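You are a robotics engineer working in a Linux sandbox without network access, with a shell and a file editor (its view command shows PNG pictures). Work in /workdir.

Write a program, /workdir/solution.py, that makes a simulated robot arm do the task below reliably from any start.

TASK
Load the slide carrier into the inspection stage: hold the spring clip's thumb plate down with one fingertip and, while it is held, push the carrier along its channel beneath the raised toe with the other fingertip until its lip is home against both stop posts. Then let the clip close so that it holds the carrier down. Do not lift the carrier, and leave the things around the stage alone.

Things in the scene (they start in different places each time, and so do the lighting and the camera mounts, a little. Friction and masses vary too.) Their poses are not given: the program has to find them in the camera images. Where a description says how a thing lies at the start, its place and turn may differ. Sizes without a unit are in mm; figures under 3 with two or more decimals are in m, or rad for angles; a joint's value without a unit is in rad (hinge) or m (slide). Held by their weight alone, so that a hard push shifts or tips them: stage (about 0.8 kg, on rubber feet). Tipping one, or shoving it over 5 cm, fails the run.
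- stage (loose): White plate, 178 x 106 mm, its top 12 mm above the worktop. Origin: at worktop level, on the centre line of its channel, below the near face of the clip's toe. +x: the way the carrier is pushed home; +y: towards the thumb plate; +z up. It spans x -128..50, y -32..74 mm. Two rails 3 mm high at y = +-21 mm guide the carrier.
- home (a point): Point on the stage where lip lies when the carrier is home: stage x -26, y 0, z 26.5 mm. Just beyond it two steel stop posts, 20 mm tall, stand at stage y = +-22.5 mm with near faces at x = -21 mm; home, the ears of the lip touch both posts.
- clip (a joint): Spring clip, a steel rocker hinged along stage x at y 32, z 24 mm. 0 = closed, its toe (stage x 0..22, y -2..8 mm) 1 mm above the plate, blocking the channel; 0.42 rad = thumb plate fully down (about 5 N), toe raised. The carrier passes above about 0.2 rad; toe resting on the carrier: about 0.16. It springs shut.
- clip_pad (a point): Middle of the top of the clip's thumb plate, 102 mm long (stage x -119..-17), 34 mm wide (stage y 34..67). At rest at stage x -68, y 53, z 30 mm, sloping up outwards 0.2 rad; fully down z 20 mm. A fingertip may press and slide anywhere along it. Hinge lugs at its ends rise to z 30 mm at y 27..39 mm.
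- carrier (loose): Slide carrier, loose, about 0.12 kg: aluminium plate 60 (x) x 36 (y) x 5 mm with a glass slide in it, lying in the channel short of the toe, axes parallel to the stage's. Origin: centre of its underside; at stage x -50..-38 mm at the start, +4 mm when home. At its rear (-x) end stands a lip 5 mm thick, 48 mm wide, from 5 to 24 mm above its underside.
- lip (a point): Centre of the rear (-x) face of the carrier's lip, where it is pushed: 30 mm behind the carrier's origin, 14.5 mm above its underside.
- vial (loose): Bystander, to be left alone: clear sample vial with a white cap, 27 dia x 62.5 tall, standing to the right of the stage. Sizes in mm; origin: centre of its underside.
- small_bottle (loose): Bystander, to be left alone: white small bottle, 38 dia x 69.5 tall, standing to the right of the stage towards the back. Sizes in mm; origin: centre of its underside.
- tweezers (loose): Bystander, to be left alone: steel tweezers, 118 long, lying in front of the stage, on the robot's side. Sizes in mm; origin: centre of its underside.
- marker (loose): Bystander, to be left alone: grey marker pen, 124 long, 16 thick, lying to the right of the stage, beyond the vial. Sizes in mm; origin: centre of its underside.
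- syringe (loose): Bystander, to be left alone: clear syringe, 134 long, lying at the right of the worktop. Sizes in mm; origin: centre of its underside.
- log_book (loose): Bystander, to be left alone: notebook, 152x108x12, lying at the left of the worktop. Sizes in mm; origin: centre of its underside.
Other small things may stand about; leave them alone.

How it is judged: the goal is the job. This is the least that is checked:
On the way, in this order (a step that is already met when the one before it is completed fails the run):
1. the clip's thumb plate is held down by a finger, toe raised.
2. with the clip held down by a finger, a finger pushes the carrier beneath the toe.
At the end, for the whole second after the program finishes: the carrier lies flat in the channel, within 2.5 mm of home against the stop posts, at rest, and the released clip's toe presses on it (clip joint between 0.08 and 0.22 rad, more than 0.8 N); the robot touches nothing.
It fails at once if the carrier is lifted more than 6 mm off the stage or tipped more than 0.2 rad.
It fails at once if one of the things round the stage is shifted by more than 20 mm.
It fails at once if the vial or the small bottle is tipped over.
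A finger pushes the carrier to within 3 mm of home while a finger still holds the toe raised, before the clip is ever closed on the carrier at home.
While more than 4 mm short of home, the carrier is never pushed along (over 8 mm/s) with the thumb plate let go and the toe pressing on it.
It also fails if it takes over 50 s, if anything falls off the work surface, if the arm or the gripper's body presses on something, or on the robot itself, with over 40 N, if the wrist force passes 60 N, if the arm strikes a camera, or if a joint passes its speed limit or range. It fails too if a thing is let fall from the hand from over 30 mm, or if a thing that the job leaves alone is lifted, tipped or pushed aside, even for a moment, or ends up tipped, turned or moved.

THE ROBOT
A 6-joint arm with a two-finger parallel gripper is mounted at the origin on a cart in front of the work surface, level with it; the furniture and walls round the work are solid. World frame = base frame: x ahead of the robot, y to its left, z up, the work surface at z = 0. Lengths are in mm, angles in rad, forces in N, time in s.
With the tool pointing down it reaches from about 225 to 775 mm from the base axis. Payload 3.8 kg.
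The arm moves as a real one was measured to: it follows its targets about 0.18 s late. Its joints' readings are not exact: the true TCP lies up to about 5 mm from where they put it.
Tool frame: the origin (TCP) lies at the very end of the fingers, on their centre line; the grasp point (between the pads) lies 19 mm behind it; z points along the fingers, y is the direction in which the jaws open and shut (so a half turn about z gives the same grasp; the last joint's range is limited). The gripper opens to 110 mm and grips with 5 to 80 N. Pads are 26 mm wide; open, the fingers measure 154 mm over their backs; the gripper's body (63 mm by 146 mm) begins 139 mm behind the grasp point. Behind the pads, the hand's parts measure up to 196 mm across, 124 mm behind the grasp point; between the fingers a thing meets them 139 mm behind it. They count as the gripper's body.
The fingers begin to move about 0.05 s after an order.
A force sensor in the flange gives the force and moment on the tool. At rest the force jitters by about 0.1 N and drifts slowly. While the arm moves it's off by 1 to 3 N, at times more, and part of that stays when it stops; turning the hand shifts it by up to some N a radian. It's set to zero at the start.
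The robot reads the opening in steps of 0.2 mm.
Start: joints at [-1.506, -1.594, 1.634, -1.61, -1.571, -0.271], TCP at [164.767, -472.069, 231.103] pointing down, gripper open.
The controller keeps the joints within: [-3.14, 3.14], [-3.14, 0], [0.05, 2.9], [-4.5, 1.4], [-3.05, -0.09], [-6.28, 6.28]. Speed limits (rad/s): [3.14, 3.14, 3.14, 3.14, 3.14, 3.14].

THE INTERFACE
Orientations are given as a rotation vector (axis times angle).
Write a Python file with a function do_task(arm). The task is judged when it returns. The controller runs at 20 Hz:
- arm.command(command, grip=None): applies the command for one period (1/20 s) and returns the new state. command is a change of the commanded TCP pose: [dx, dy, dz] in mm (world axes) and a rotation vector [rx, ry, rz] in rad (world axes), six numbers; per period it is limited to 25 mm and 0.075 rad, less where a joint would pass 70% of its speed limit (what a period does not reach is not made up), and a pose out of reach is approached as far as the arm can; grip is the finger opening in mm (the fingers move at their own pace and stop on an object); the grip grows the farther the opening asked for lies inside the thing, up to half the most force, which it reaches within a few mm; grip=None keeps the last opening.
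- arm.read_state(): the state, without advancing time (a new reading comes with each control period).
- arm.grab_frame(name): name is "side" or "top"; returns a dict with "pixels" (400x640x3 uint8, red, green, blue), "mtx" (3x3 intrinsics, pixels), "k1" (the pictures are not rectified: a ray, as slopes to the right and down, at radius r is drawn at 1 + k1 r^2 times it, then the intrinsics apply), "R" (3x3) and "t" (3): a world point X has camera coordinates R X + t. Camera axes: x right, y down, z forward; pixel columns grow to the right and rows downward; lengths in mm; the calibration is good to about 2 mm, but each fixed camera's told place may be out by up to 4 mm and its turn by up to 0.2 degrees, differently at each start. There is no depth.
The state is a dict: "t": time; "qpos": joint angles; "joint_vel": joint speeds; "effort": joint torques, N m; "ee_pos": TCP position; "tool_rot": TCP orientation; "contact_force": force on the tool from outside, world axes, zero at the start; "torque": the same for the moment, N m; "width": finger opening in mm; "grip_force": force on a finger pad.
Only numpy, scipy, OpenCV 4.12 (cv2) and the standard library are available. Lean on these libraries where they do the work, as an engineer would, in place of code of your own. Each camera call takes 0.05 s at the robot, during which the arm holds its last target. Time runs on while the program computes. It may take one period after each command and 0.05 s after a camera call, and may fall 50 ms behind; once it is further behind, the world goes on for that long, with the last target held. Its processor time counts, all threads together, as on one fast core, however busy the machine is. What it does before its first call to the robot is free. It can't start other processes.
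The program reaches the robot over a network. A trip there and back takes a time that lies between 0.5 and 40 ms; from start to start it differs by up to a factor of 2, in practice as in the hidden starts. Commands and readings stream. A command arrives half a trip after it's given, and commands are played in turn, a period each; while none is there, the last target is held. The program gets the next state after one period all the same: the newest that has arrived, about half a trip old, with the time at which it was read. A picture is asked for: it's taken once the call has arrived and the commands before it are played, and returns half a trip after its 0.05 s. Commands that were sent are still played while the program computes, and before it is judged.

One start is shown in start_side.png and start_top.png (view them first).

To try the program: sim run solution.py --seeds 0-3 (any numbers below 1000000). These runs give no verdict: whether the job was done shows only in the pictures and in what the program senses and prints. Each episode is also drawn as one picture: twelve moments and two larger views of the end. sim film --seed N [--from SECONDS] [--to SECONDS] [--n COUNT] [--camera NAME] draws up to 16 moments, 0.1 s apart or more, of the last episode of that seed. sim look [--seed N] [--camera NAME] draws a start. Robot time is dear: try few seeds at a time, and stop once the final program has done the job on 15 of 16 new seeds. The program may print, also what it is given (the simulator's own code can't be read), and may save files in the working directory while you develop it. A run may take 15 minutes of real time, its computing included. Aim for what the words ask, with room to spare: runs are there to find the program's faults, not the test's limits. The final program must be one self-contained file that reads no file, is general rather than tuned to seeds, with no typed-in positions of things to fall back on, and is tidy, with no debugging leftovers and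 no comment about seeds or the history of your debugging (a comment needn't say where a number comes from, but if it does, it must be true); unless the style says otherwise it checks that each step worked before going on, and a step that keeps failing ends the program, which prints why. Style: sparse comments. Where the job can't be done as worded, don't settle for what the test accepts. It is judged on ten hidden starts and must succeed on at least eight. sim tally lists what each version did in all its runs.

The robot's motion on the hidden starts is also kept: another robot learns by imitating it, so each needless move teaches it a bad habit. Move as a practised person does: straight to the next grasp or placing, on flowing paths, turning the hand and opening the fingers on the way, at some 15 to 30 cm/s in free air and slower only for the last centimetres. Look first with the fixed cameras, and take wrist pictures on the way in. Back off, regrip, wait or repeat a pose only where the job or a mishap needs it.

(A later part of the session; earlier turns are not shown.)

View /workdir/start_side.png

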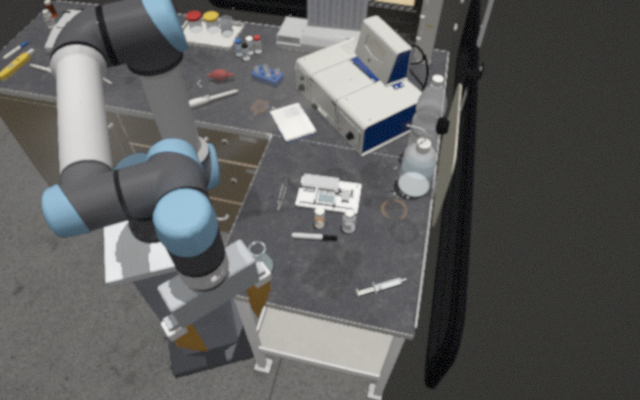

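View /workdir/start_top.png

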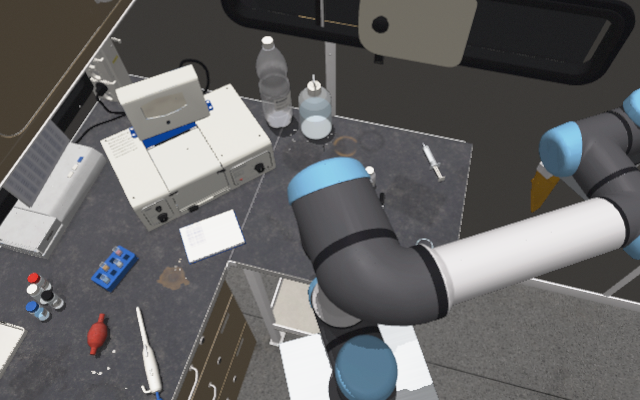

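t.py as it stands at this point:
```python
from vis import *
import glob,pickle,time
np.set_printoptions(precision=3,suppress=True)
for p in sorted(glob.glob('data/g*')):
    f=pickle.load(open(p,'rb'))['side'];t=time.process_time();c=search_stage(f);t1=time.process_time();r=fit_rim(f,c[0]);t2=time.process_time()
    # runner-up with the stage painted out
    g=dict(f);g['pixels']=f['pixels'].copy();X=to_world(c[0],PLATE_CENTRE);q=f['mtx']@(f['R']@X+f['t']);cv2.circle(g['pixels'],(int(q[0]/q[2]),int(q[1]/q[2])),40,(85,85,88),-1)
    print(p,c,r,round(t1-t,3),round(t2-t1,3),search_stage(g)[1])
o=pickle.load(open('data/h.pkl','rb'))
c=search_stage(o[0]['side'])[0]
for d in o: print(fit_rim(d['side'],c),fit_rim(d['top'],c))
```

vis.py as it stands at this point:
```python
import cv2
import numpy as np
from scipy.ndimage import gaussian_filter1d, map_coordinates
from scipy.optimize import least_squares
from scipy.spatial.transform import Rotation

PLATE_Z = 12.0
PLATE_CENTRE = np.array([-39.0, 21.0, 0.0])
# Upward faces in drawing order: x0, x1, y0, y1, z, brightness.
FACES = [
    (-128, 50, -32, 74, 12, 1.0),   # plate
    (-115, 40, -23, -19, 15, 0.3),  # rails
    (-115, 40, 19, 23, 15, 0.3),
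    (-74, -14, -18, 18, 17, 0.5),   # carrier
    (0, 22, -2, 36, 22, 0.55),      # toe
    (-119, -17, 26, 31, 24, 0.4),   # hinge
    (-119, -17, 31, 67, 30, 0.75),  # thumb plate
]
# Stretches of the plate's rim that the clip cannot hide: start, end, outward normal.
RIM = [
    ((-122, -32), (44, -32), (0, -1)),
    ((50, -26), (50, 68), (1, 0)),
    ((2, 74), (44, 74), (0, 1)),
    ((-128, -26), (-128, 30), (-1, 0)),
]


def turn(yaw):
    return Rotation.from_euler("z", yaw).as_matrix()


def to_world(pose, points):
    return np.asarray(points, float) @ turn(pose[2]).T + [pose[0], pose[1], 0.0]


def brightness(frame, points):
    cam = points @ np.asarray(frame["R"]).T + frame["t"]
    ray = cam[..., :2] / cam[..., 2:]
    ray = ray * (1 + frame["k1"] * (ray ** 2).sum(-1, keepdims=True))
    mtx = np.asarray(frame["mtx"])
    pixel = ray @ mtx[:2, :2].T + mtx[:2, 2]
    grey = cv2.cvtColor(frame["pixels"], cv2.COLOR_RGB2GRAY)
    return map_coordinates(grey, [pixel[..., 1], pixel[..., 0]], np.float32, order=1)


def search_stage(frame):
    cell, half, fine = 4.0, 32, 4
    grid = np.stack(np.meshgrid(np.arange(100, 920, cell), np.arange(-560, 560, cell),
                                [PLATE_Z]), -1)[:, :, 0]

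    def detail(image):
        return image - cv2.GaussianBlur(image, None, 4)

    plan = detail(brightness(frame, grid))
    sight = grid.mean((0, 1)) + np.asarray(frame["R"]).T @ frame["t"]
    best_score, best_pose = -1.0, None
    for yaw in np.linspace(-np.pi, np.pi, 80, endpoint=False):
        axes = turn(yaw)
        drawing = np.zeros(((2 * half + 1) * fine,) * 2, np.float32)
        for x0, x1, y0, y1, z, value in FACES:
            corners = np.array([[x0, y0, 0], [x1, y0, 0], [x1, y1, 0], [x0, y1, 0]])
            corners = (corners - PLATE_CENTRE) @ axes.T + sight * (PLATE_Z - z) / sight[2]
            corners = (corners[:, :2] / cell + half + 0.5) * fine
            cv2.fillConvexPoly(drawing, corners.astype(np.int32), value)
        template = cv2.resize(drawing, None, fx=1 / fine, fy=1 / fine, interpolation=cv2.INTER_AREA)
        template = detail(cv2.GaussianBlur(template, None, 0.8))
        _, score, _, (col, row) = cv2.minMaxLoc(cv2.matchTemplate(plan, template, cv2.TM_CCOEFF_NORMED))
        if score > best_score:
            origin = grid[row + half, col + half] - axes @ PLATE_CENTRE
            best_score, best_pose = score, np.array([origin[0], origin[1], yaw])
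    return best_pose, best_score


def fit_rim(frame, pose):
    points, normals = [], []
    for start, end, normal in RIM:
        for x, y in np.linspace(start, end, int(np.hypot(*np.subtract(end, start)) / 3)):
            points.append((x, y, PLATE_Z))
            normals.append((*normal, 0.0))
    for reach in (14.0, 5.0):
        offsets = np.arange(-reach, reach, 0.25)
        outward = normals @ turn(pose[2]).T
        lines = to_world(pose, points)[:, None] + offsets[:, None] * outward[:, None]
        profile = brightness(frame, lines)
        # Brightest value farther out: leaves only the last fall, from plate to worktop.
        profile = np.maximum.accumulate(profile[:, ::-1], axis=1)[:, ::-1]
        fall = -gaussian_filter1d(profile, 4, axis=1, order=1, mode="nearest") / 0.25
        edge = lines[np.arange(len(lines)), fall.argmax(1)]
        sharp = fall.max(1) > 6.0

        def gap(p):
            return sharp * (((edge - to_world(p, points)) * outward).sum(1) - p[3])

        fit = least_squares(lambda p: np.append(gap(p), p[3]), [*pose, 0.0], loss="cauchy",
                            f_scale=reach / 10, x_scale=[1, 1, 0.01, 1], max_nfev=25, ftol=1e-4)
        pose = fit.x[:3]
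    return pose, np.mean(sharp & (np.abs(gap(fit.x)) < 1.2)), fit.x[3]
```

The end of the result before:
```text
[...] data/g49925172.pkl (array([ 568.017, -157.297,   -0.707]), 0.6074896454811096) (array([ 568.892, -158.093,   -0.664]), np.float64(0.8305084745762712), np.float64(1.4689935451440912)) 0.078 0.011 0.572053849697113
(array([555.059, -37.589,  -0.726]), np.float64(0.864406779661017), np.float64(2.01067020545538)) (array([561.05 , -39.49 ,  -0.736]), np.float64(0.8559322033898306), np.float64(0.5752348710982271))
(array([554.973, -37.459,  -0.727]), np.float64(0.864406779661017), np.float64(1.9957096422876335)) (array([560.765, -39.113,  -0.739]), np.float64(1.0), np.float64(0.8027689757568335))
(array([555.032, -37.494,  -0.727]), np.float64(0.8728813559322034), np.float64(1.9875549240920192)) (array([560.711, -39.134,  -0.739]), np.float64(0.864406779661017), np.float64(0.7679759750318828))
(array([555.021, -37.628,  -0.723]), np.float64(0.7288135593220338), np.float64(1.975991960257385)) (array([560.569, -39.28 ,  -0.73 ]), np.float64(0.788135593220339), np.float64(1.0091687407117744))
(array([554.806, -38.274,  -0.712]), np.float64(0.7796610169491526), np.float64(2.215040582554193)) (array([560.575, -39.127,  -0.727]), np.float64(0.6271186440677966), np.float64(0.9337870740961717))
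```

```bash
cd /workdir; cat > t.py <<'E'
from vis import *
import glob,pickle
o=pickle.load(open('data/h.pkl','rb'))
fs=[pickle.load(open(p,'rb'))['side'] for p in sorted(glob.glob('data/g*'))]
T=[]
for i,f in enumerate([o[1]['top']]+fs):
    c=search_stage(f)[0] if i else np.array([560,-39,-.73])
    if c[1]>150:c=np.array([541,-105,-.7])
    p=fit_rim(f,c);print(p);p=p[0]
    x,y=np.meshgrid(np.arange(-150,70,1/3),np.arange(100,-50,-1/3))
    im=cv2.cvtColor(brightness(f,to_world(p,np.dstack([x,y,0*x+12]))).astype('u1'),cv2.COLOR_GRAY2BGR)
    cam=(-f['R'].T@f['t']-[p[0],p[1],0])@turn(p[2])
    for x0,x1,y0,y1,z,v in FACES:
        C=np.array([[x0,y0,z],[x1,y0,z],[x1,y1,z],[x0,y1,z]],float);C=cam+(C-cam)*(12-cam[2])/(z-cam[2])
        cv2.polylines(im,[np.c_[(C[:,0]+150)*3,(100-C[:,1])*3].astype('i4')],True,(0,0,255))
    T.append(im)
cv2.imwrite('z.png',np.vstack([np.hstack(T[i:i+3]) for i in(0,3,6)]))
E
python3 t.py
```

View /workdir/z.png

```text
(array([560.75538112, -39.14064901,  -0.73847473]), np.float64(1.0), np.float64(0.7833374073256265))
(array([ 5.05321458e+02, -1.50331283e+02, -4.70863197e-01]), np.float64(0.8305084745762712), np.float64(1.8682888948729257))
(array([554.97961008, -37.55014586,  -0.72806492]), np.float64(0.864406779661017), np.float64(2.0278856264480787))
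(array([ 4.98286271e+02, -5.03722662e+01, -3.87812294e-01]), np.float64(0.8305084745762712), np.float64(1.8654701883386984))
(array([486.88235847, -49.22495632,  -0.52629714]), np.float64(0.8389830508474576), np.float64(1.7330298358553347))
(array([ 5.47482130e+02, -1.18061500e+02,  1.58607368e-01]), np.float64(0.940677966101695), np.float64(2.1313928214313247))
(array([ 534.00560595, -102.88149566,   -0.66166083]), np.float64(0.6016949152542372), np.float64(1.6982522804331286))
(array([ 5.66754964e+02, -1.88949219e+02, -1.86372310e-01]), np.float64(0.8983050847457628), np.float64(1.7572901749686662))
(array([ 568.89188471, -158.09292602,   -0.6635612 ]), np.float64(0.8305084745762712), np.float64(1.4689935451440912))
```

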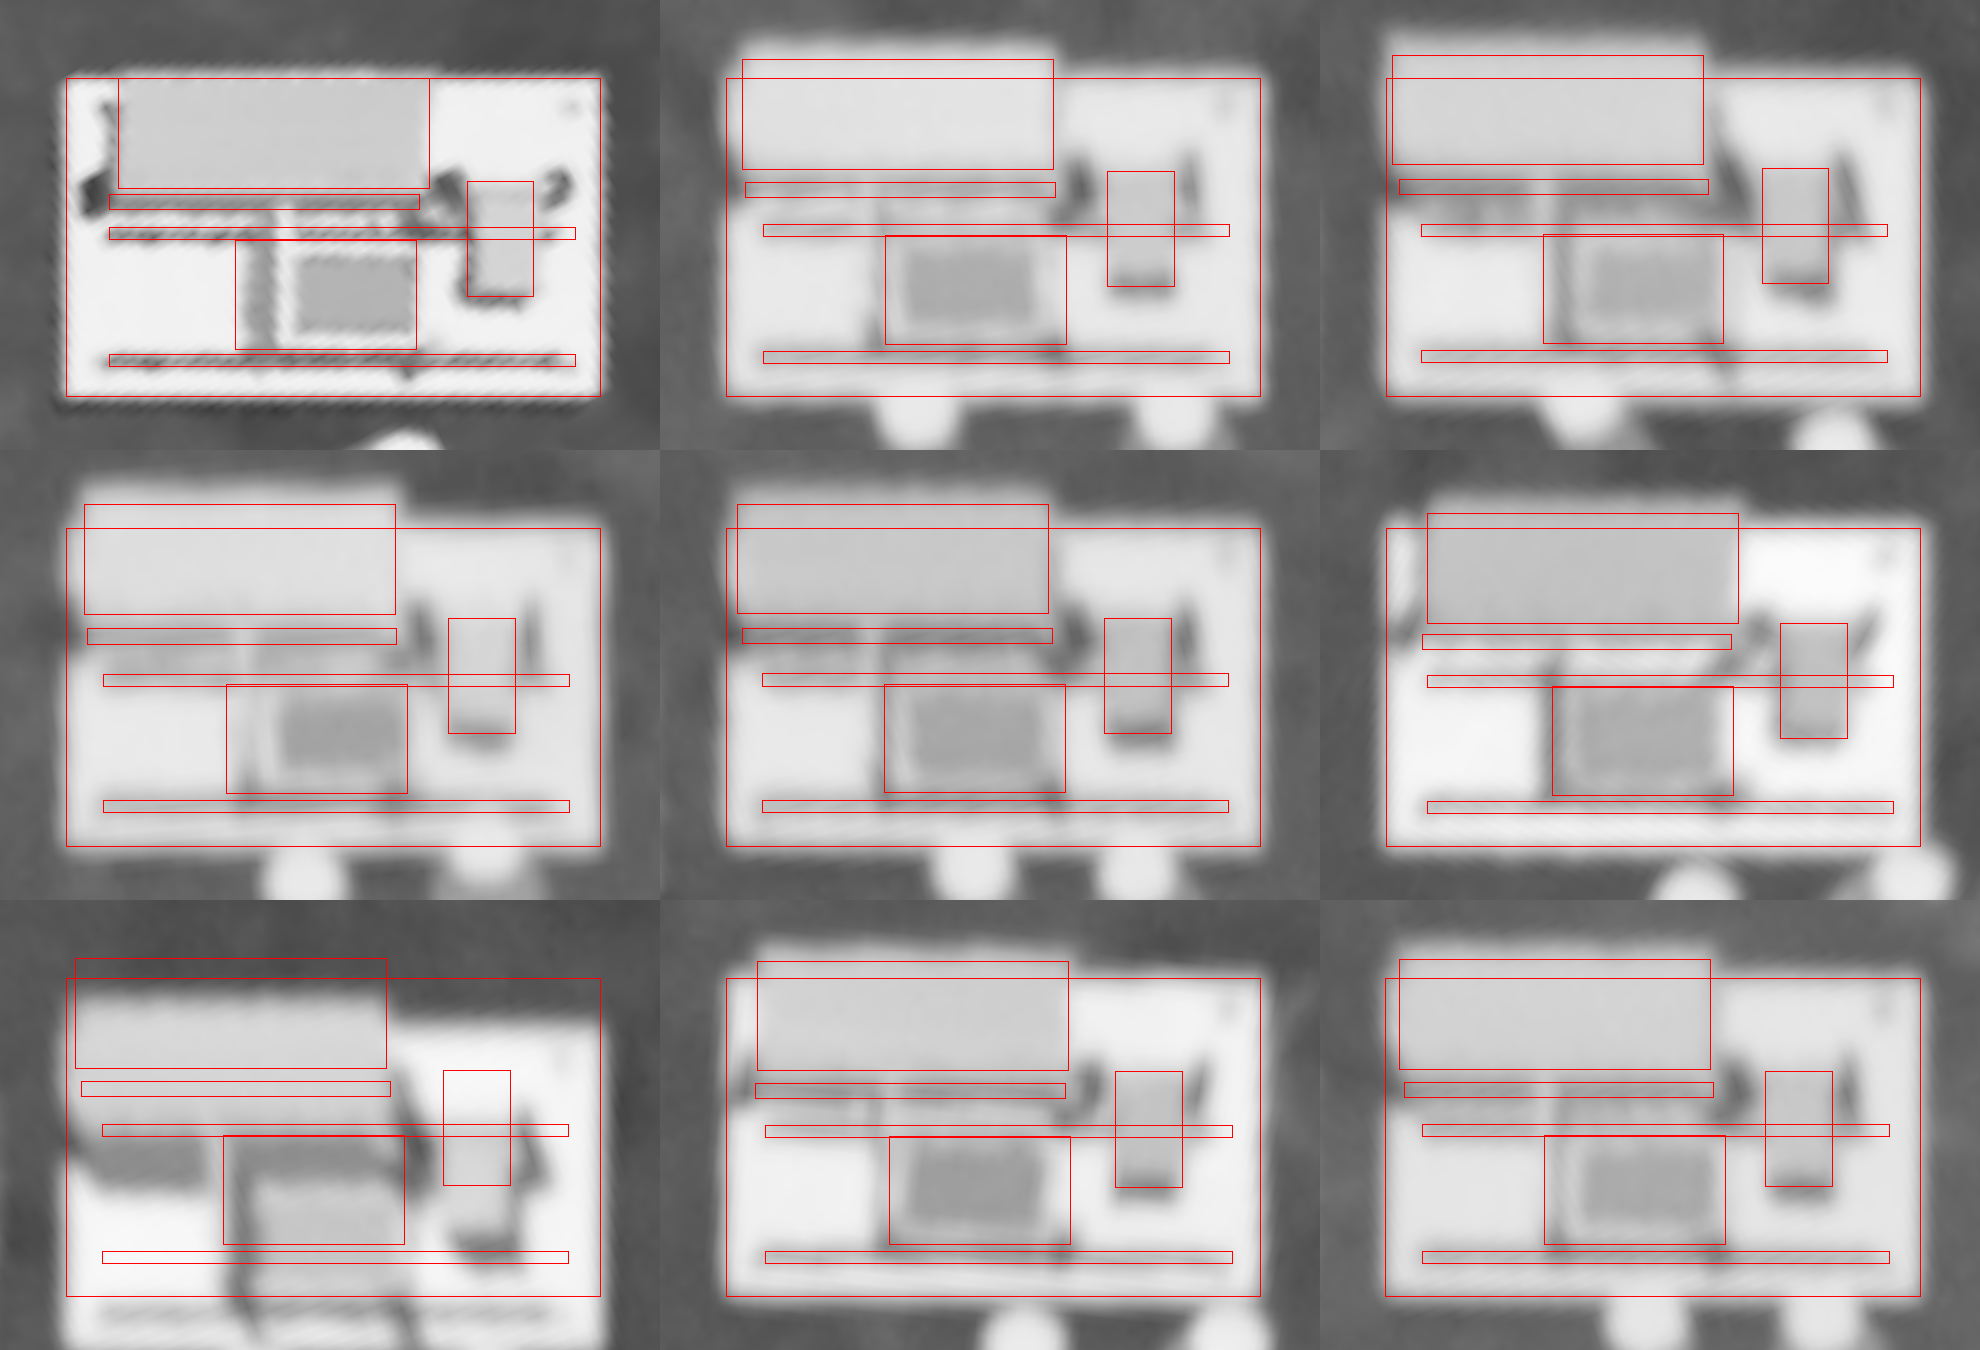

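```bash
cd /workdir; python3 - <<'E'
s=open('vis.py').read()
a=s.index('FACES = [');b=s.index('# Stretches')
s=s[:a]+'''FACES = [
    (-130, 52, -34, 76, 12, 1.0),   # plate
    (-115, 40, -23, -19, 15, 0.5),  # rails
    (-115, 30, 19, 23, 15, 0.5),
    (-76, -14, -18, 18, 17, 0.75),  # carrier
    (-64, -22, -12, 12, 17, 0.5),   # glass
    (0, 22, -5, 36, 22, 0.7),       # toe
    (-17, -7, 22, 39, 22, 0.3),     # lug
    (-119, -17, 25, 31, 24, 0.45),  # hinge
    (-120, -16, 31, 71, 31, 0.85),  # thumb plate
]
'''+s[b:]
a=s.index('    plan = detail(');b=s.index('    sight =')
s=s[:a]+'''    plan = brightness(frame, grid)
    plan_detail = detail(plan)
    # The middle is matched on its own too: by outline alone a notebook looks much the same.
    middle = np.s_[23:-23, 23:-23]
'''+s[b:]
a=s.index('        template = detail(');b=s.index('        if score >')
s=s[:a]+'''        template = cv2.GaussianBlur(template, None, 0.8)
        whole = cv2.matchTemplate(plan_detail, detail(template), cv2.TM_CCOEFF_NORMED)
        inner = cv2.matchTemplate(plan[middle], template[middle], cv2.TM_CCOEFF_NORMED)
        _, score, _, (col, row) = cv2.minMaxLoc(0.7 * whole + 0.3 * inner)
'''+s[b:]
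open('vis.py','w').write(s)
E
cat > t.py <<'E'
from vis import *
import glob,pickle,time
np.set_printoptions(precision=3,suppress=True)
for p in sorted(glob.glob('data/g*')):
    f=pickle.load(open(p,'rb'))['side'];t=time.process_time();c=search_stage(f);t1=time.process_time();r=fit_rim(f,c[0]);t2=time.process_time()
    g=dict(f);g['pixels']=f['pixels'].copy();X=to_world(c[0],PLATE_CENTRE);q=f['mtx']@(f['R']@X+f['t']);cv2.circle(g['pixels'],(int(q[0]/q[2]),int(q[1]/q[2])),40,(85,85,88),-1)
    print(c[0],round(c[1],2),r[0],np.array(r[1:]),round(t1-t,3),round(t2-t1,3),round(search_stage(g)[1],2))
E
python3 t.py
cat vis.py > probe.py; cat >> probe.py <<'E'
import pickle
def do_task(arm):
    np.set_printoptions(precision=2,suppress=True,linewidth=200)
    f=arm.grab_frame('side'); pose=fit_rim(f,search_stage(f)[0])[0]
    s=arm.read_state(); p=np.array(s['ee_pos']); R=Rotation.from_rotvec(s['tool_rot'])
    def go(g,n):
        nonlocal p,R,s
        Rg=Rotation.from_euler('yz',[np.pi,pose[2]]); d=g-p; r=(Rg*R.inv()).as_rotvec()
        u=np.linspace(0,1,n+1)
        for k in np.diff(u*u*(3-2*u)): s=arm.command(np.r_[d*k,r*k],52)
        p=g;R=Rg
    go((p+to_world(pose,[-106,28,170]))/2,30)
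    t=fit_rim(arm.grab_frame('top'),pose);print(pose,t);pose=(pose+t[0])/2
    go(to_world(pose,[-106,28,130]),30);go(to_world(pose,[-106,28,42]),16)
    A=turn(pose[2]);o=to_world(pose,[0,0,0]);F0=np.zeros(3);M0=np.zeros(3)
    def st(d,tag):
        nonlocal p,s
        d=A@d;p=p+d;s=arm.command(np.r_[d,0,0,0]);F=s['contact_force']@A-F0
        print(tag,'%.2f'%s['t'],(p-o)@A,(s['ee_pos']-o)@A,F,(s['torque']@A-M0),round(s['width'],1),round(s['grip_force'],1));return F
    L=[st([0,0,-.5],'b') for i in range(10)];F0=np.mean(L[-3:],0);M0=s['torque']@A
    while p[2]>13:
        if st([0,0,-.4],'d')[2]>9:break
    z=s['ee_pos'][2]+1.2
    st([0,0,z-p[2]],'u')
    for i in range(5):st([0,0,0],'w')
    L=[st([2,0,0],'p') for i in range(26)]
    b=np.median(L[-8:],0)
    for i in range(60):
        if st([.4,0,0],'s')[0]<b[0]-4:break
    st([((s['ee_pos']-p)@A)[0]-1,0,0],'r')
    for i in range(20):st([-.1,0,.7],'l')
    go(to_world(pose,[-45,28,130]),16)
    go(np.array([330,-250,200.]),30)
    for i in range(4):arm.command(np.zeros(6))
    pickle.dump(dict(pose=pose,top=arm.grab_frame('top')),open('data/e.pkl','wb'))
E
sim run probe.py --seeds 2
```

```text
[ 505.215 -152.417   -0.471] 0.72 [ 505.324 -150.32    -0.47 ] [0.839 1.862] 0.096 0.01 0.39
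[556.017 -37.297  -0.707] 0.63 [554.98  -37.55   -0.728] [0.864 2.028] 0.097 0.009 0.46
[499.995 -50.326  -0.393] 0.72 [498.286 -50.372  -0.388] [0.831 1.865] 0.091 0.009 0.37
[486.28  -50.283  -0.55 ] 0.69 [486.882 -49.225  -0.526] [0.839 1.733] 0.087 0.008 0.52
[ 545.805 -118.641    0.157] 0.7 [ 547.482 -118.061    0.159] [0.941 2.131] 0.092 0.009 0.44
[ 520.017 -117.297   -0.707] 0.51 [ 523.017 -117.07    -0.651] [0.847 2.072] 0.091 0.009 0.45
[ 565.02  -189.524   -0.236] 0.73 [ 566.748 -188.966   -0.186] [0.907 1.758] 0.094 0.011 0.51
[ 568.017 -161.297   -0.707] 0.68 [ 568.873 -158.089   -0.664] [0.831 1.452] 0.092 0.01 0.42
seed 2: ran (16.1 s, 0.07 s of it while the program computed)
  peaks (forces smoothed over 0.04 s; joint_speed as a share of its limit): {'wrist_N': 14.04, 'joint_speed': 0.21}
  printed:
    [ 523.02 -117.07   -0.65] (array([ 524.32, -121.74,   -0.67]), np.float64(0.9745762711864406), np.float64(1.0509941715834266))
    b 4.07 [-106.    28.    41.5] [-105.97   28.     51.98] [ 0.65  1.06 -0.81] [ 0.02  0.   -0.02] 51.9 0.0
    b 4.12 [-106.   28.   41.] [-106.06   27.97   48.18] [-0.36  0.03  0.05] [ 0.01 -0.    0.02] 51.9 0.0
    b 4.17 [-106.    28.    40.5] [-106.09   27.97   45.57] [-1.18 -0.06 -0.27] [-0.01  0.01  0.01] 51.9 0.0
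    b 4.22 [-106.   28.   40.] [-106.01   27.99   43.86] [-0.37  1.04  0.06] [-0.01 -0.    0.01] 51.9 0.0
    b 4.27 [-106.    28.    39.5] [-106.04   27.98   42.55] [0.17 1.04 0.04] [0.02 0.   0.  ] 51.9 0.0
    b 4.32 [-106.   28.   39.] [-106.04   27.99   41.58] [-0.26  0.94  0.39] [-0.    0.    0.01] 51.9 0.0
    b 4.37 [-106.    28.    38.5] [-106.02   27.99   40.83] [0.04 0.71 0.38] [0.01 0.01 0.01] 51.9 0.0
    b 4.42 [-106.   28.   38.] [-106.02   28.     40.18] [0.23 0.9  0.81] [ 0.   -0.01 -0.  ] 51.9 0.0
    b 4.47 [-106.    28.    37.5] [-106.01   28.     39.59] [-0.39  1.18  0.48] [-0.    0.   -0.01] 51.9 0.0
    b 4.52 [-106.   28.   37.] [-106.     28.     39.05] [-0.39  0.74  0.76] [0.   0.   0.02] 51.9 0.0
    d 4.57 [-106.    28.    36.6] [-106.01   28.     38.52] [-0.05  0.11 -0.  ] [-0.01 -0.03 -0.01] 51.9 0.0
    d 4.62 [-106.    28.    36.2] [-106.     28.     38.01] [ 0.24 -0.08  0.1 ] [ 0.   -0.01 -0.02] 51.9 0.0
    d 4.67 [-106.    28.    35.8] [-106.     28.     37.52] [ 0.1  -0.08 -0.05] [ 0.   -0.01 -0.01] 51.9 0.0
    d 4.72 [-106.    28.    35.4] [-106.     28.     37.06] [ 0.46 -0.16  0.04] [ 0.01 -0.01 -0.02] 51.9 0.0
    d 4.77 [-106.   28.   35.] [-106.01   28.     36.62] [ 0.01  0.09 -0.37] [ 0.01  0.   -0.02] 51.9 0.0
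    d 4.82 [-106.    28.    34.6] [-106.     28.     36.21] [ 0.19  0.2  -0.36] [-0.01 -0.01 -0.  ] 51.9 0.0
    d 4.87 [-106.    28.    34.2] [-106.    28.    35.8] [ 0.2  -0.11 -0.35] [ 0.   -0.01 -0.04] 51.9 0.0
    d 4.92 [-106.    28.    33.8] [-106.     28.     35.39] [ 0.28 -0.24 -0.38] [-0.   -0.   -0.01] 51.9 0.0
    d 4.97 [-106.    28.    33.4] [-105.99   28.     35.  ] [ 0.15 -0.32 -0.27] [ 0.    0.01 -0.02] 51.9 0.0
    d 5.02 [-106.   28.   33.] [-106.     28.     34.59] [-0.39  0.11 -0.73] [ 0.  0. -0.] 51.9 0.0
    d 5.07 [-106.    28.    32.6] [-106.     28.     34.19] [-0.18 -0.59 -0.62] [ 0.01 -0.01 -0.02] 51.9 0.0
    d 5.12 [-106.    28.    32.2] [-106.     28.     33.78] [ 0.14 -0.6  -0.56] [-0.01 -0.01 -0.  ] 51.9 0.0
    d 5.17 [-106.    28.    31.8] [-106.     28.     33.39] [ 0.11 -0.49 -0.57] [-0.   -0.01 -0.  ] 51.9 0.0
    d 5.22 [-106.    28.    31.4] [-106.     28.     32.98] [-0.34 -0.69 -0.48] [ 0.   -0.01 -0.02] 51.9 0.0
    d 5.27 [-106.   28.   31.] [-106.     28.     32.58] [ 0.17 -0.4  -0.35] [ 0.01  0.01 -0.01] 51.9 0.0
    d 5.32 [-106.    28.    30.6] [-106.     28.     32.18] [-0.05 -0.01 -0.6 ] [-0.01 -0.01 -0.02] 51.9 0.0
    d 5.37 [-106.    28.    30.2] [-105.99   28.     31.79] [-0.55 -0.32 -0.36] [ 0.03  0.   -0.01] 51.9 0.0
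    d 5.42 [-106.    28.    29.8] [-105.98   28.02   31.4 ] [-0.99 -0.42  1.34] [ 0.05  0.05 -0.01] 51.9 0.7
    d 5.47 [-106.    28.    29.4] [-105.94   28.06   31.06] [-0.7  -0.24  1.73] [ 0.11  0.15 -0.  ] 51.9 0.9
    d 5.52 [-106.   28.   29.] [-105.93   28.08   30.68] [-0.93 -0.19  2.02] [ 0.18  0.15 -0.  ] 51.9 0.9
    d 5.57 [-106.    28.    28.6] [-105.92   28.11   30.3 ] [-0.74  0.22  1.81] [ 0.23  0.14 -0.01] 51.9 0.9
    d 5.62 [-106.    28.    28.2] [-105.92   28.13   29.91] [-0.7   0.13  2.04] [ 0.27  0.14 -0.01] 51.9 1.0
    d 5.67 [-106.    28.    27.8] [-105.91   28.15   29.52] [-0.35  0.23  1.74] [ 0.33  0.12 -0.02] 51.9 1.0
    d 5.72 [-106.    28.    27.4] [-105.9    28.17   29.12] [-0.34  0.4   2.21] [ 0.35  0.13 -0.01] 52.1 1.0
    d 5.77 [-106.   28.   27.] [-105.9    28.19   28.74] [-0.2   0.27  2.46] [ 0.42  0.14 -0.02] 52.1 1.1
    d 5.82 [-106.    28.    26.6] [-105.89   28.2    28.34] [-0.43  0.7   2.19] [ 0.42  0.13 -0.01] 52.1 1.1
    d 5.87 [-106.    28.    26.2] [-105.88   28.21   27.95] [-0.36  0.37  2.42] [0.48 0.13 0.  ] 52.1 1.2
    d 5.92 [-106.    28.    25.8] [-105.88   28.23   27.56] [-0.75  0.73  2.44] [ 0.5   0.13 -0.  ] 52.1 1.2
    d 5.97 [-106.    28.    25.4] [-105.88   28.24   27.16] [-0.76  0.84  2.4 ] [0.52 0.13 0.01] 52.1 1.2
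    d 6.02 [-106.   28.   25.] [-105.87   28.25   26.77] [-0.76  1.07  2.29] [ 0.55  0.14 -0.  ] 52.1 1.3
    d 6.07 [-106.    28.    24.6] [-105.87   28.26   26.37] [-0.78  1.18  2.56] [0.58 0.15 0.01] 52.1 1.3
    d 6.12 [-106.    28.    24.2] [-105.87   28.27   25.98] [-0.79  1.23  2.35] [ 0.6   0.15 -0.  ] 52.1 1.3
    d 6.17 [-106.    28.    23.8] [-105.87   28.28   25.58] [-0.51  1.38  2.47] [ 0.64  0.16 -0.01] 52.1 1.4
    d 6.22 [-106.    28.    23.4] [-105.86   28.29   25.18] [-0.21  1.33  2.46] [ 0.65  0.16 -0.01] 52.1 1.4
    d 6.27 [-106.   28.   23.] [-105.86   28.3    24.79] [0.13 1.28 2.52] [ 0.65  0.16 -0.01] 52.1 1.4
    d 6.32 [-106.    28.    22.6] [-105.86   28.3    24.39] [-0.02  1.21  2.39] [ 0.66  0.15 -0.01] 52.1 1.5
    d 6.37 [-106.    28.    22.2] [-105.86   28.3    23.99] [-0.37  1.53  2.49] [ 0.67  0.16 -0.  ] 52.1 1.5
    d 6.42 [-106.    28.    21.8] [-105.85   28.3    23.6 ] [-0.3   1.41  2.42] [ 0.65  0.17 -0.01] 52.1 1.5
    d 6.47 [-106.    28.    21.4] [-105.85   28.31   23.2 ] [-0.7   1.27  2.63] [0.65 0.18 0.01] 52.1 1.5
    d 6.52 [-106.   28.   21.] [-105.86   28.31   22.8 ] [-0.8   0.71  2.55] [ 0.65  0.2  -0.01] 52.1 1.6
    d 6.57 [-106.    28.    20.6] [-105.85   28.3    22.4 ] [-0.75  1.17  2.53] [0.62 0.16 0.01] 52.1 1.6
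    d 6.62 [-106.    28.    20.2] [-105.85   28.29   22.  ] [-0.75  0.73  2.58] [ 0.6   0.18 -0.  ] 52.1 1.6
    d 6.67 [-106.    28.    19.8] [-105.85   28.28   21.6 ] [-0.8   0.71  2.63] [0.57 0.19 0.01] 52.1 1.7
    d 6.72 [-106.    28.    19.4] [-105.84   28.27   21.21] [-0.4   1.37  2.52] [ 0.52  0.19 -0.  ] 52.1 1.7
    d 6.77 [-106.   28.   19.] [-105.84   28.26   20.81] [-0.24  1.35  2.6 ] [0.49 0.19 0.01] 52.1 1.7
    d 6.82 [-106.    28.    18.6] [-105.84   28.25   20.41] [-0.31  1.31  3.15] [ 0.47  0.2  -0.  ] 52.1 1.8
    d 6.87 [-106.    28.    18.2] [-105.83   28.23   20.  ] [-0.4   0.76  3.47] [0.4 0.2 0. ] 52.1 1.8
    d 6.92 [-106.    28.    17.8] [-105.83   28.21   19.61] [-0.52  0.67  3.47] [0.33 0.22 0.01] 52.1 1.8
    d 6.97 [-106.    28.    17.4] [-105.83   28.2    19.2 ] [-0.63  0.32  3.34] [ 0.29  0.21 -0.02] 52.1 1.8
    d 7.02 [-106.   28.   17.] [-105.82   28.18   18.81] [-0.51  0.05  3.81] [0.25 0.21 0.01] 51.9 1.9
    d 7.07 [-106.    28.    16.6] [-105.8    28.18   18.43] [-0.83 -0.23  4.93] [0.24 0.29 0.01] 51.9 2.6
    d 7.12 [-106.    28.    16.2] [-105.73   28.21   18.11] [-1.41 -0.34  6.96] [0.23 0.47 0.02] 51.9 3.5
    d 7.17 [-106.    28.    15.8] [-105.67   28.23   17.79] [-2.03 -0.46  8.86] [0.19 0.67 0.04] 51.9 4.4
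    d 7.22 [-106.    28.    15.4] [-105.62   28.27   17.48] [-3.   -0.66 11.04] [0.15 0.86 0.07] 51.9 5.4
    u 7.27 [-106.     28.     18.68] [-105.54   28.3    17.17] [-3.61 -1.22 13.33] [0.15 1.07 0.08] 51.9 6.4
    w 7.32 [-106.     28.     18.68] [-105.52   28.32   16.98] [-4.05 -1.7  13.85] [0.13 1.12 0.06] 51.9 7.1
    w 7.37 [-106.     28.     18.68] [-105.58   28.3    17.37] [-3.69 -0.87 11.43] [0.1  1.03 0.07] 51.9 5.7
    w 7.42 [-106.     28.     18.68] [-105.65   28.27   17.9 ] [-2.24 -0.32  7.62] [0.14 0.76 0.05] 51.9 4.0
    w 7.47 [-106.     28.     18.68] [-105.72   28.24   18.29] [-1.89 -0.2   5.42] [0.18 0.53 0.04] 51.9 2.9
    w 7.52 [-106.     28.     18.68] [-105.77   28.21   18.52] [-1.4  -0.04  3.75] [0.21 0.4  0.01] 51.9 2.3
    p 7.57 [-104.     28.     18.68] [-105.81   28.19   18.66] [-1.37 -0.07  3.35] [0.23 0.3  0.01] 51.9 1.9
    p 7.62 [-102.     28.     18.68] [-105.75   28.16   18.74] [-1.31 -0.15  3.01] [0.23 0.39 0.01] 51.9 1.8
    p 7.67 [-100.     28.     18.68] [-105.34   28.17   18.77] [-2.6   0.44  2.89] [0.33 0.75 0.04] 51.9 1.8
    p 7.72 [-98.    28.    18.68] [-104.5    28.22   18.75] [-2.78  0.54  2.31] [0.35 0.89 0.03] 51.9 1.8
    p 7.77 [-96.    28.    18.68] [-103.15   28.23   18.76] [-3.41  0.36  2.69] [0.35 0.86 0.06] 52.1 1.8
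    p 7.82 [-94.    28.    18.68] [-101.52   28.23   18.78] [-3.17  0.39  3.06] [0.36 0.85 0.05] 52.1 1.8
    p 7.87 [-92.    28.    18.68] [-99.74  28.23  18.77] [-3.27  0.11  2.88] [0.37 0.84 0.03] 52.1 1.8
    p 7.92 [-90.    28.    18.68] [-97.89  28.23  18.73] [-2.81  0.1   2.96] [0.36 0.83 0.05] 52.1 1.8
    p 7.97 [-88.    28.    18.68] [-95.94  28.23  18.76] [-2.58  0.28  3.13] [0.36 0.83 0.05] 52.1 1.8
    p 8.02 [-86.    28.    18.68] [-93.98  28.23  18.78] [-2.7   0.31  3.24] [0.37 0.83 0.04] 52.1 1.8
    p 8.07 [-84.    28.    18.68] [-92.01  28.23  18.79] [-3.61  0.8   3.54] [0.36 0.82 0.05] 52.1 1.8
    p 8.12 [-82.    28.    18.68] [-90.02  28.23  18.79] [-3.01  0.75  3.37] [0.36 0.83 0.06] 52.1 1.8
    p 8.17 [-80.    28.    18.68] [-88.03  28.23  18.79] [-2.4  0.1  2.7] [0.36 0.83 0.06] 52.1 1.8
    p 8.22 [-78.    28.    18.68] [-86.04  28.23  18.79] [-3.    0.22  2.74] [0.35 0.82 0.05] 52.1 1.8
    p 8.27 [-76.    28.    18.68] [-84.07  28.23  18.78] [-4.18  0.46  2.3 ] [0.42 0.99 0.06] 52.1 1.9
    p 8.32 [-74.    28.    18.68] [-82.09  28.23  18.77] [-2.96  0.46  2.54] [0.33 0.85 0.03] 52.1 1.9
    p 8.37 [-72.    28.    18.68] [-80.1   28.23  18.77] [-3.5   0.39  2.97] [0.36 0.93 0.04] 52.1 2.0
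    p 8.42 [-70.    28.    18.68] [-78.1   28.23  18.76] [-2.59  0.52  2.67] [0.35 0.91 0.03] 52.1 2.0
    p 8.47 [-68.    28.    18.68] [-76.09  28.23  18.77] [-2.37  0.56  2.82] [0.34 0.91 0.03] 52.1 2.0
    p 8.52 [-66.    28.    18.68] [-74.09  28.23  18.77] [-2.99  0.12  2.91] [0.34 0.93 0.04] 52.1 2.0
    p 8.57 [-64.    28.    18.68] [-72.09  28.23  18.77] [-2.97  0.28  2.56] [0.37 0.92 0.07] 52.1 2.0
    p 8.62 [-62.    28.    18.68] [-70.09  28.23  18.77] [-3.15 -0.18  2.46] [0.36 0.93 0.05] 52.1 2.0
    p 8.67 [-60.    28.    18.68] [-68.09  28.24  18.78] [-3.05  0.7   2.99] [0.35 0.93 0.05] 52.1 2.0
    p 8.72 [-58.    28.    18.68] [-66.08  28.23  18.8 ] [-3.    0.4   2.35] [0.34 0.92 0.04] 52.1 2.0
    p 8.77 [-56.    28.    18.68] [-64.07  28.23  18.81] [-3.2   0.13  2.41] [0.34 0.93 0.04] 52.1 2.0
    p 8.82 [-54.    28.    18.68] [-62.08  28.24  18.8 ] [-2.62  0.31  3.  ] [0.35 0.94 0.02] 52.1 2.0
    s 8.87 [-53.6   28.    18.68] [-60.08  28.23  18.78] [-3.28  0.71  3.53] [0.34 0.92 0.04] 52.1 2.0
    s 8.92 [-53.2   28.    18.68] [-58.13  28.23  18.79] [-2.78  0.27  2.65] [0.35 0.9  0.05] 52.1 2.0
    s 8.97 [-52.8   28.    18.68] [-56.52  28.23  18.78] [-3.02  0.47  2.59] [0.37 0.89 0.05] 52.1 2.0
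    s 9.02 [-52.4   28.    18.68] [-55.33  28.22  18.78] [-3.25  0.07  3.26] [0.39 0.9  0.05] 52.1 2.0
    s 9.07 [-52.    28.    18.68] [-54.43  28.23  18.78] [-3.07  0.27  3.09] [0.36 0.93 0.04] 52.1 2.1
    s 9.12 [-51.6   28.    18.68] [-53.76  28.23  18.76] [-3.42  0.68  3.75] [0.35 0.97 0.06] 52.1 2.1
    s 9.17 [-51.2   28.    18.68] [-53.19  28.23  18.77] [-3.09  0.07  3.14] [0.39 0.99 0.05] 52.1 2.1
    s 9.22 [-50.8   28.    18.68] [-52.69  28.24  18.77] [-3.21  0.39  2.71] [0.37 0.98 0.04] 52.1 2.1
    s 9.27 [-50.4   28.    18.68] [-52.23  28.23  18.77] [-3.15  0.37  3.02] [0.35 0.97 0.04] 52.1 2.1
    s 9.32 [-50.    28.    18.68] [-51.8   28.23  18.77] [-3.41  0.13  2.97] [0.37 0.97 0.06] 52.1 2.1
    s 9.37 [-49.6   28.    18.68] [-51.38  28.24  18.77] [-3.63  0.61  3.01] [0.37 0.98 0.04] 52.1 2.1
    s 9.42 [-49.2   28.    18.68] [-50.97  28.24  18.77] [-3.57  0.09  3.07] [0.37 0.97 0.05] 52.1 2.1
    s 9.47 [-48.8   28.    18.68] [-50.56  28.24  18.78] [-3.38  0.44  3.22] [0.38 0.96 0.04] 52.1 2.1
    s 9.52 [-48.4   28.    18.68] [-50.16  28.23  18.77] [-3.42  0.04  3.37] [0.38 0.98 0.03] 52.1 2.1
    s 9.57 [-48.    28.    18.68] [-49.76  28.24  18.77] [-3.31  0.38  3.4 ] [0.36 0.97 0.06] 52.1 2.1
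    s 9.62 [-47.6   28.    18.68] [-49.36  28.23  18.78] [-3.49  0.28  3.15] [0.37 0.95 0.06] 52.1 2.1
    s 9.67 [-47.2   28.    18.68] [-48.96  28.24  18.78] [-3.49  0.7   3.44] [0.38 0.97 0.04] 52.1 2.1
    s 9.72 [-46.8   28.    18.68] [-48.55  28.24  18.78] [-3.    0.7   3.77] [0.38 0.97 0.03] 52.1 2.1
    s 9.77 [-46.4   28.    18.68] [-48.15  28.24  18.78] [-3.25  0.71  3.25] [0.38 0.95 0.05] 52.1 2.1
    s 9.82 [-46.    28.    18.68] [-47.75  28.24  18.78] [-3.69  0.36  2.68] [0.36 0.96 0.04] 52.1 2.1
    s 9.87 [-45.6   28.    18.68] [-47.35  28.23  18.78] [-3.52  0.57  3.09] [0.36 0.97 0.05] 52.1 2.1
    s 9.92 [-45.2   28.    18.68] [-46.95  28.24  18.78] [-3.15  0.05  2.81] [0.37 0.96 0.04] 52.1 2.1
    s 9.97 [-44.8   28.    18.68] [-46.55  28.24  18.78] [-3.28  0.14  3.16] [0.36 0.97 0.05] 52.1 2.1
    s 10.02 [-44.4   28.    18.68] [-46.15  28.23  18.78] [-3.41  0.31  2.95] [0.37 0.98 0.04] 52.1 2.1
    s 10.07 [-44.    28.    18.68] [-45.75  28.24  18.78] [-3.27  0.19  3.18] [0.36 0.99 0.05] 52.1 2.1
    s 10.12 [-43.6   28.    18.68] [-45.34  28.24  18.78] [-2.91  0.43  2.63] [0.35 0.95 0.04] 52.1 2.1
    s 10.17 [-43.2   28.    18.68] [-44.94  28.24  18.78] [-3.25  0.46  3.05] [0.37 0.96 0.04] 52.1 2.1
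    s 10.22 [-42.8   28.    18.68] [-44.54  28.24  18.78] [-3.22  0.44  3.09] [0.35 0.98 0.05] 52.1 2.1
    s 10.27 [-42.4   28.    18.68] [-44.15  28.24  18.78] [-2.97  0.29  2.76] [0.38 0.96 0.05] 52.1 2.1
    s 10.32 [-42.    28.    18.68] [-43.75  28.24  18.78] [-3.06  0.62  2.54] [0.36 0.98 0.02] 52.1 2.1
    s 10.37 [-41.6   28.    18.68] [-43.35  28.24  18.78] [-3.29  0.34  3.17] [0.36 0.96 0.04] 52.1 2.1
    s 10.42 [-41.2   28.    18.68] [-42.95  28.24  18.78] [-3.49  0.37  3.25] [0.35 0.97 0.02] 52.1 2.1
    s 10.47 [-40.8   28.    18.68] [-42.55  28.24  18.78] [-3.38  0.21  2.96] [0.38 0.95 0.03] 52.1 2.1
    s 10.52 [-40.4   28.    18.68] [-42.15  28.23  18.78] [-3.29  0.48  2.81] [0.38 0.98 0.04] 52.1 2.1
    s 10.57 [-40.    28.    18.68] [-41.75  28.23  18.78] [-3.25  0.34  2.88] [0.36 0.98 0.05] 52.1 2.1
    s 10.62 [-39.6   28.    18.68] [-41.35  28.24  18.79] [-3.24  0.34  3.03] [0.37 0.96 0.04] 52.1 2.1
    s 10.67 [-39.2   28.    18.68] [-40.95  28.24  18.78] [-3.21  0.88  2.9 ] [0.37 0.97 0.02] 52.1 2.1
    s 10.72 [-38.8   28.    18.68] [-40.54  28.23  18.79] [-3.26  1.19  2.99] [0.36 0.96 0.04] 52.1 2.1
    s 10.77 [-38.4   28.    18.68] [-40.15  28.24  18.79] [-2.98  0.44  3.12] [0.37 0.96 0.04] 52.1 2.1
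    s 10.82 [-38.    28.    18.68] [-39.74  28.24  18.79] [-2.86  0.35  3.14] [0.37 0.96 0.03] 52.1 2.1
    s 10.87 [-37.6   28.    18.68] [-39.35  28.24  18.79] [-3.29  0.24  2.9 ] [0.37 0.99 0.05] 52.1 2.1
    s 10.92 [-37.2   28.    18.68] [-38.95  28.24  18.79] [-3.05  0.16  3.29] [0.35 0.97 0.04] 52.1 2.1
    s 10.97 [-36.8   28.    18.68] [-38.54  28.24  18.79] [-3.35  0.49  3.05] [0.38 0.98 0.04] 52.1 2.1
    s 11.02 [-36.4   28.    18.68] [-38.15  28.24  18.78] [-3.16  0.06  3.22] [0.37 0.96 0.03] 52.1 2.1
    s 11.07 [-36.    28.    18.68] [-37.77  28.23  18.77] [-3.48 -0.09  3.33] [0.33 1.07 0.03] 52.1 2.3
    s 11.12 [-35.6   28.    18.68] [-37.48  28.23  18.74] [-6.43  0.15  5.06] [ 0.25  1.96 -0.04] 52.1 3.7
    s 11.17 [-35.2   28.    18.68] [-37.36  28.24  18.66] [-9.04 -0.    6.72] [ 0.18  2.82 -0.11] 52.1 5.1
    r 11.22 [-38.36  28.    18.68] [-37.25  28.25  18.59] [-11.76   0.03   8.18] [ 0.09  3.58 -0.13] 52.1 6.3
    l 11.27 [-38.46  28.    19.38] [-36.95  28.25  18.61] [-8.33 -0.11  6.78] [ 0.15  2.78 -0.11] 52.1 5.4
    l 11.32 [-38.56  28.    20.08] [-37.16  28.29  18.67] [-4.77  0.35  3.85] [ 0.37  1.47 -0.01] 52.1 3.4
    l 11.37 [-38.66  28.    20.78] [-37.38  28.26  18.95] [-1.58  0.44  2.65] [0.44 0.49 0.01] 52.1 1.8
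    l 11.42 [-38.76  28.    21.48] [-37.64  28.27  19.41] [-0.44  1.28  2.71] [0.54 0.1  0.  ] 52.1 1.8
    l 11.47 [-38.86  28.    22.18] [-37.85  28.28  19.97] [0.07 0.83 2.23] [ 0.56 -0.06 -0.03] 52.1 1.7
    l 11.52 [-38.96  28.    22.88] [-38.03  28.29  20.6 ] [0.72 1.16 1.89] [ 0.58 -0.18 -0.02] 52.1 1.7
    l 11.57 [-39.06  28.    23.58] [-38.19  28.29  21.24] [0.55 0.86 1.68] [ 0.58 -0.27 -0.04] 52.1 1.6
    l 11.62 [-39.16  28.    24.28] [-38.32  28.28  21.91] [0.73 1.54 1.62] [ 0.59 -0.33 -0.04] 52.1 1.6
    l 11.67 [-39.26  28.    24.98] [-38.43  28.28  22.59] [1.22 1.09 1.65] [ 0.56 -0.36 -0.04] 52.1 1.5
    l 11.72 [-39.36  28.    25.68] [-38.54  28.26  23.27] [1.54 1.32 2.  ] [ 0.56 -0.42 -0.05] 52.1 1.5
    l 11.77 [-39.46  28.    26.38] [-38.63  28.26  23.98] [1.33 1.26 2.09] [ 0.51 -0.47 -0.07] 52.1 1.4
    l 11.82 [-39.56  28.    27.08] [-38.73  28.24  24.67] [1.8  0.87 2.1 ] [ 0.45 -0.48 -0.05] 52.1 1.4
    l 11.87 [-39.66  28.    27.78] [-38.83  28.21  25.36] [1.75 0.96 1.69] [ 0.38 -0.5  -0.04] 52.1 1.3
    l 11.92 [-39.76  28.    28.48] [-38.93  28.18  26.05] [1.32 0.36 1.87] [ 0.29 -0.47 -0.07] 52.1 1.3
    l 11.97 [-39.86  28.    29.18] [-39.04  28.14  26.74] [1.39 0.3  1.71] [ 0.2  -0.45 -0.05] 51.9 1.2
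    l 12.02 [-39.96  28.    29.88] [-39.3   28.07  27.32] [ 0.27 -0.29 -0.97] [ 0.   -0.04 -0.02] 51.9 0.1
    l 12.07 [-40.06  28.    30.58] [-39.62  28.01  27.86] [ 0.36 -0.26 -1.37] [-0.02  0.02 -0.04] 51.9 0.0
    l 12.12 [-40.16  28.    31.28] [-39.76  28.    28.52] [ 0.15 -0.11 -1.62] [-0.    0.   -0.02] 51.9 0.0
    l 12.17 [-40.26  28.    31.98] [-39.86  28.    29.2 ] [-0.19  0.25 -1.68] [-0.02  0.02 -0.03] 51.9 0.0
    l 12.22 [-40.36  28.    32.68] [-39.96  28.    29.9 ] [ 0.48 -0.17 -0.89] [-0.02  0.01 -0.03] 51.9 0.0
seed 2 drawn, picture: /workdir/pics/film_10_2.png
1 run
```

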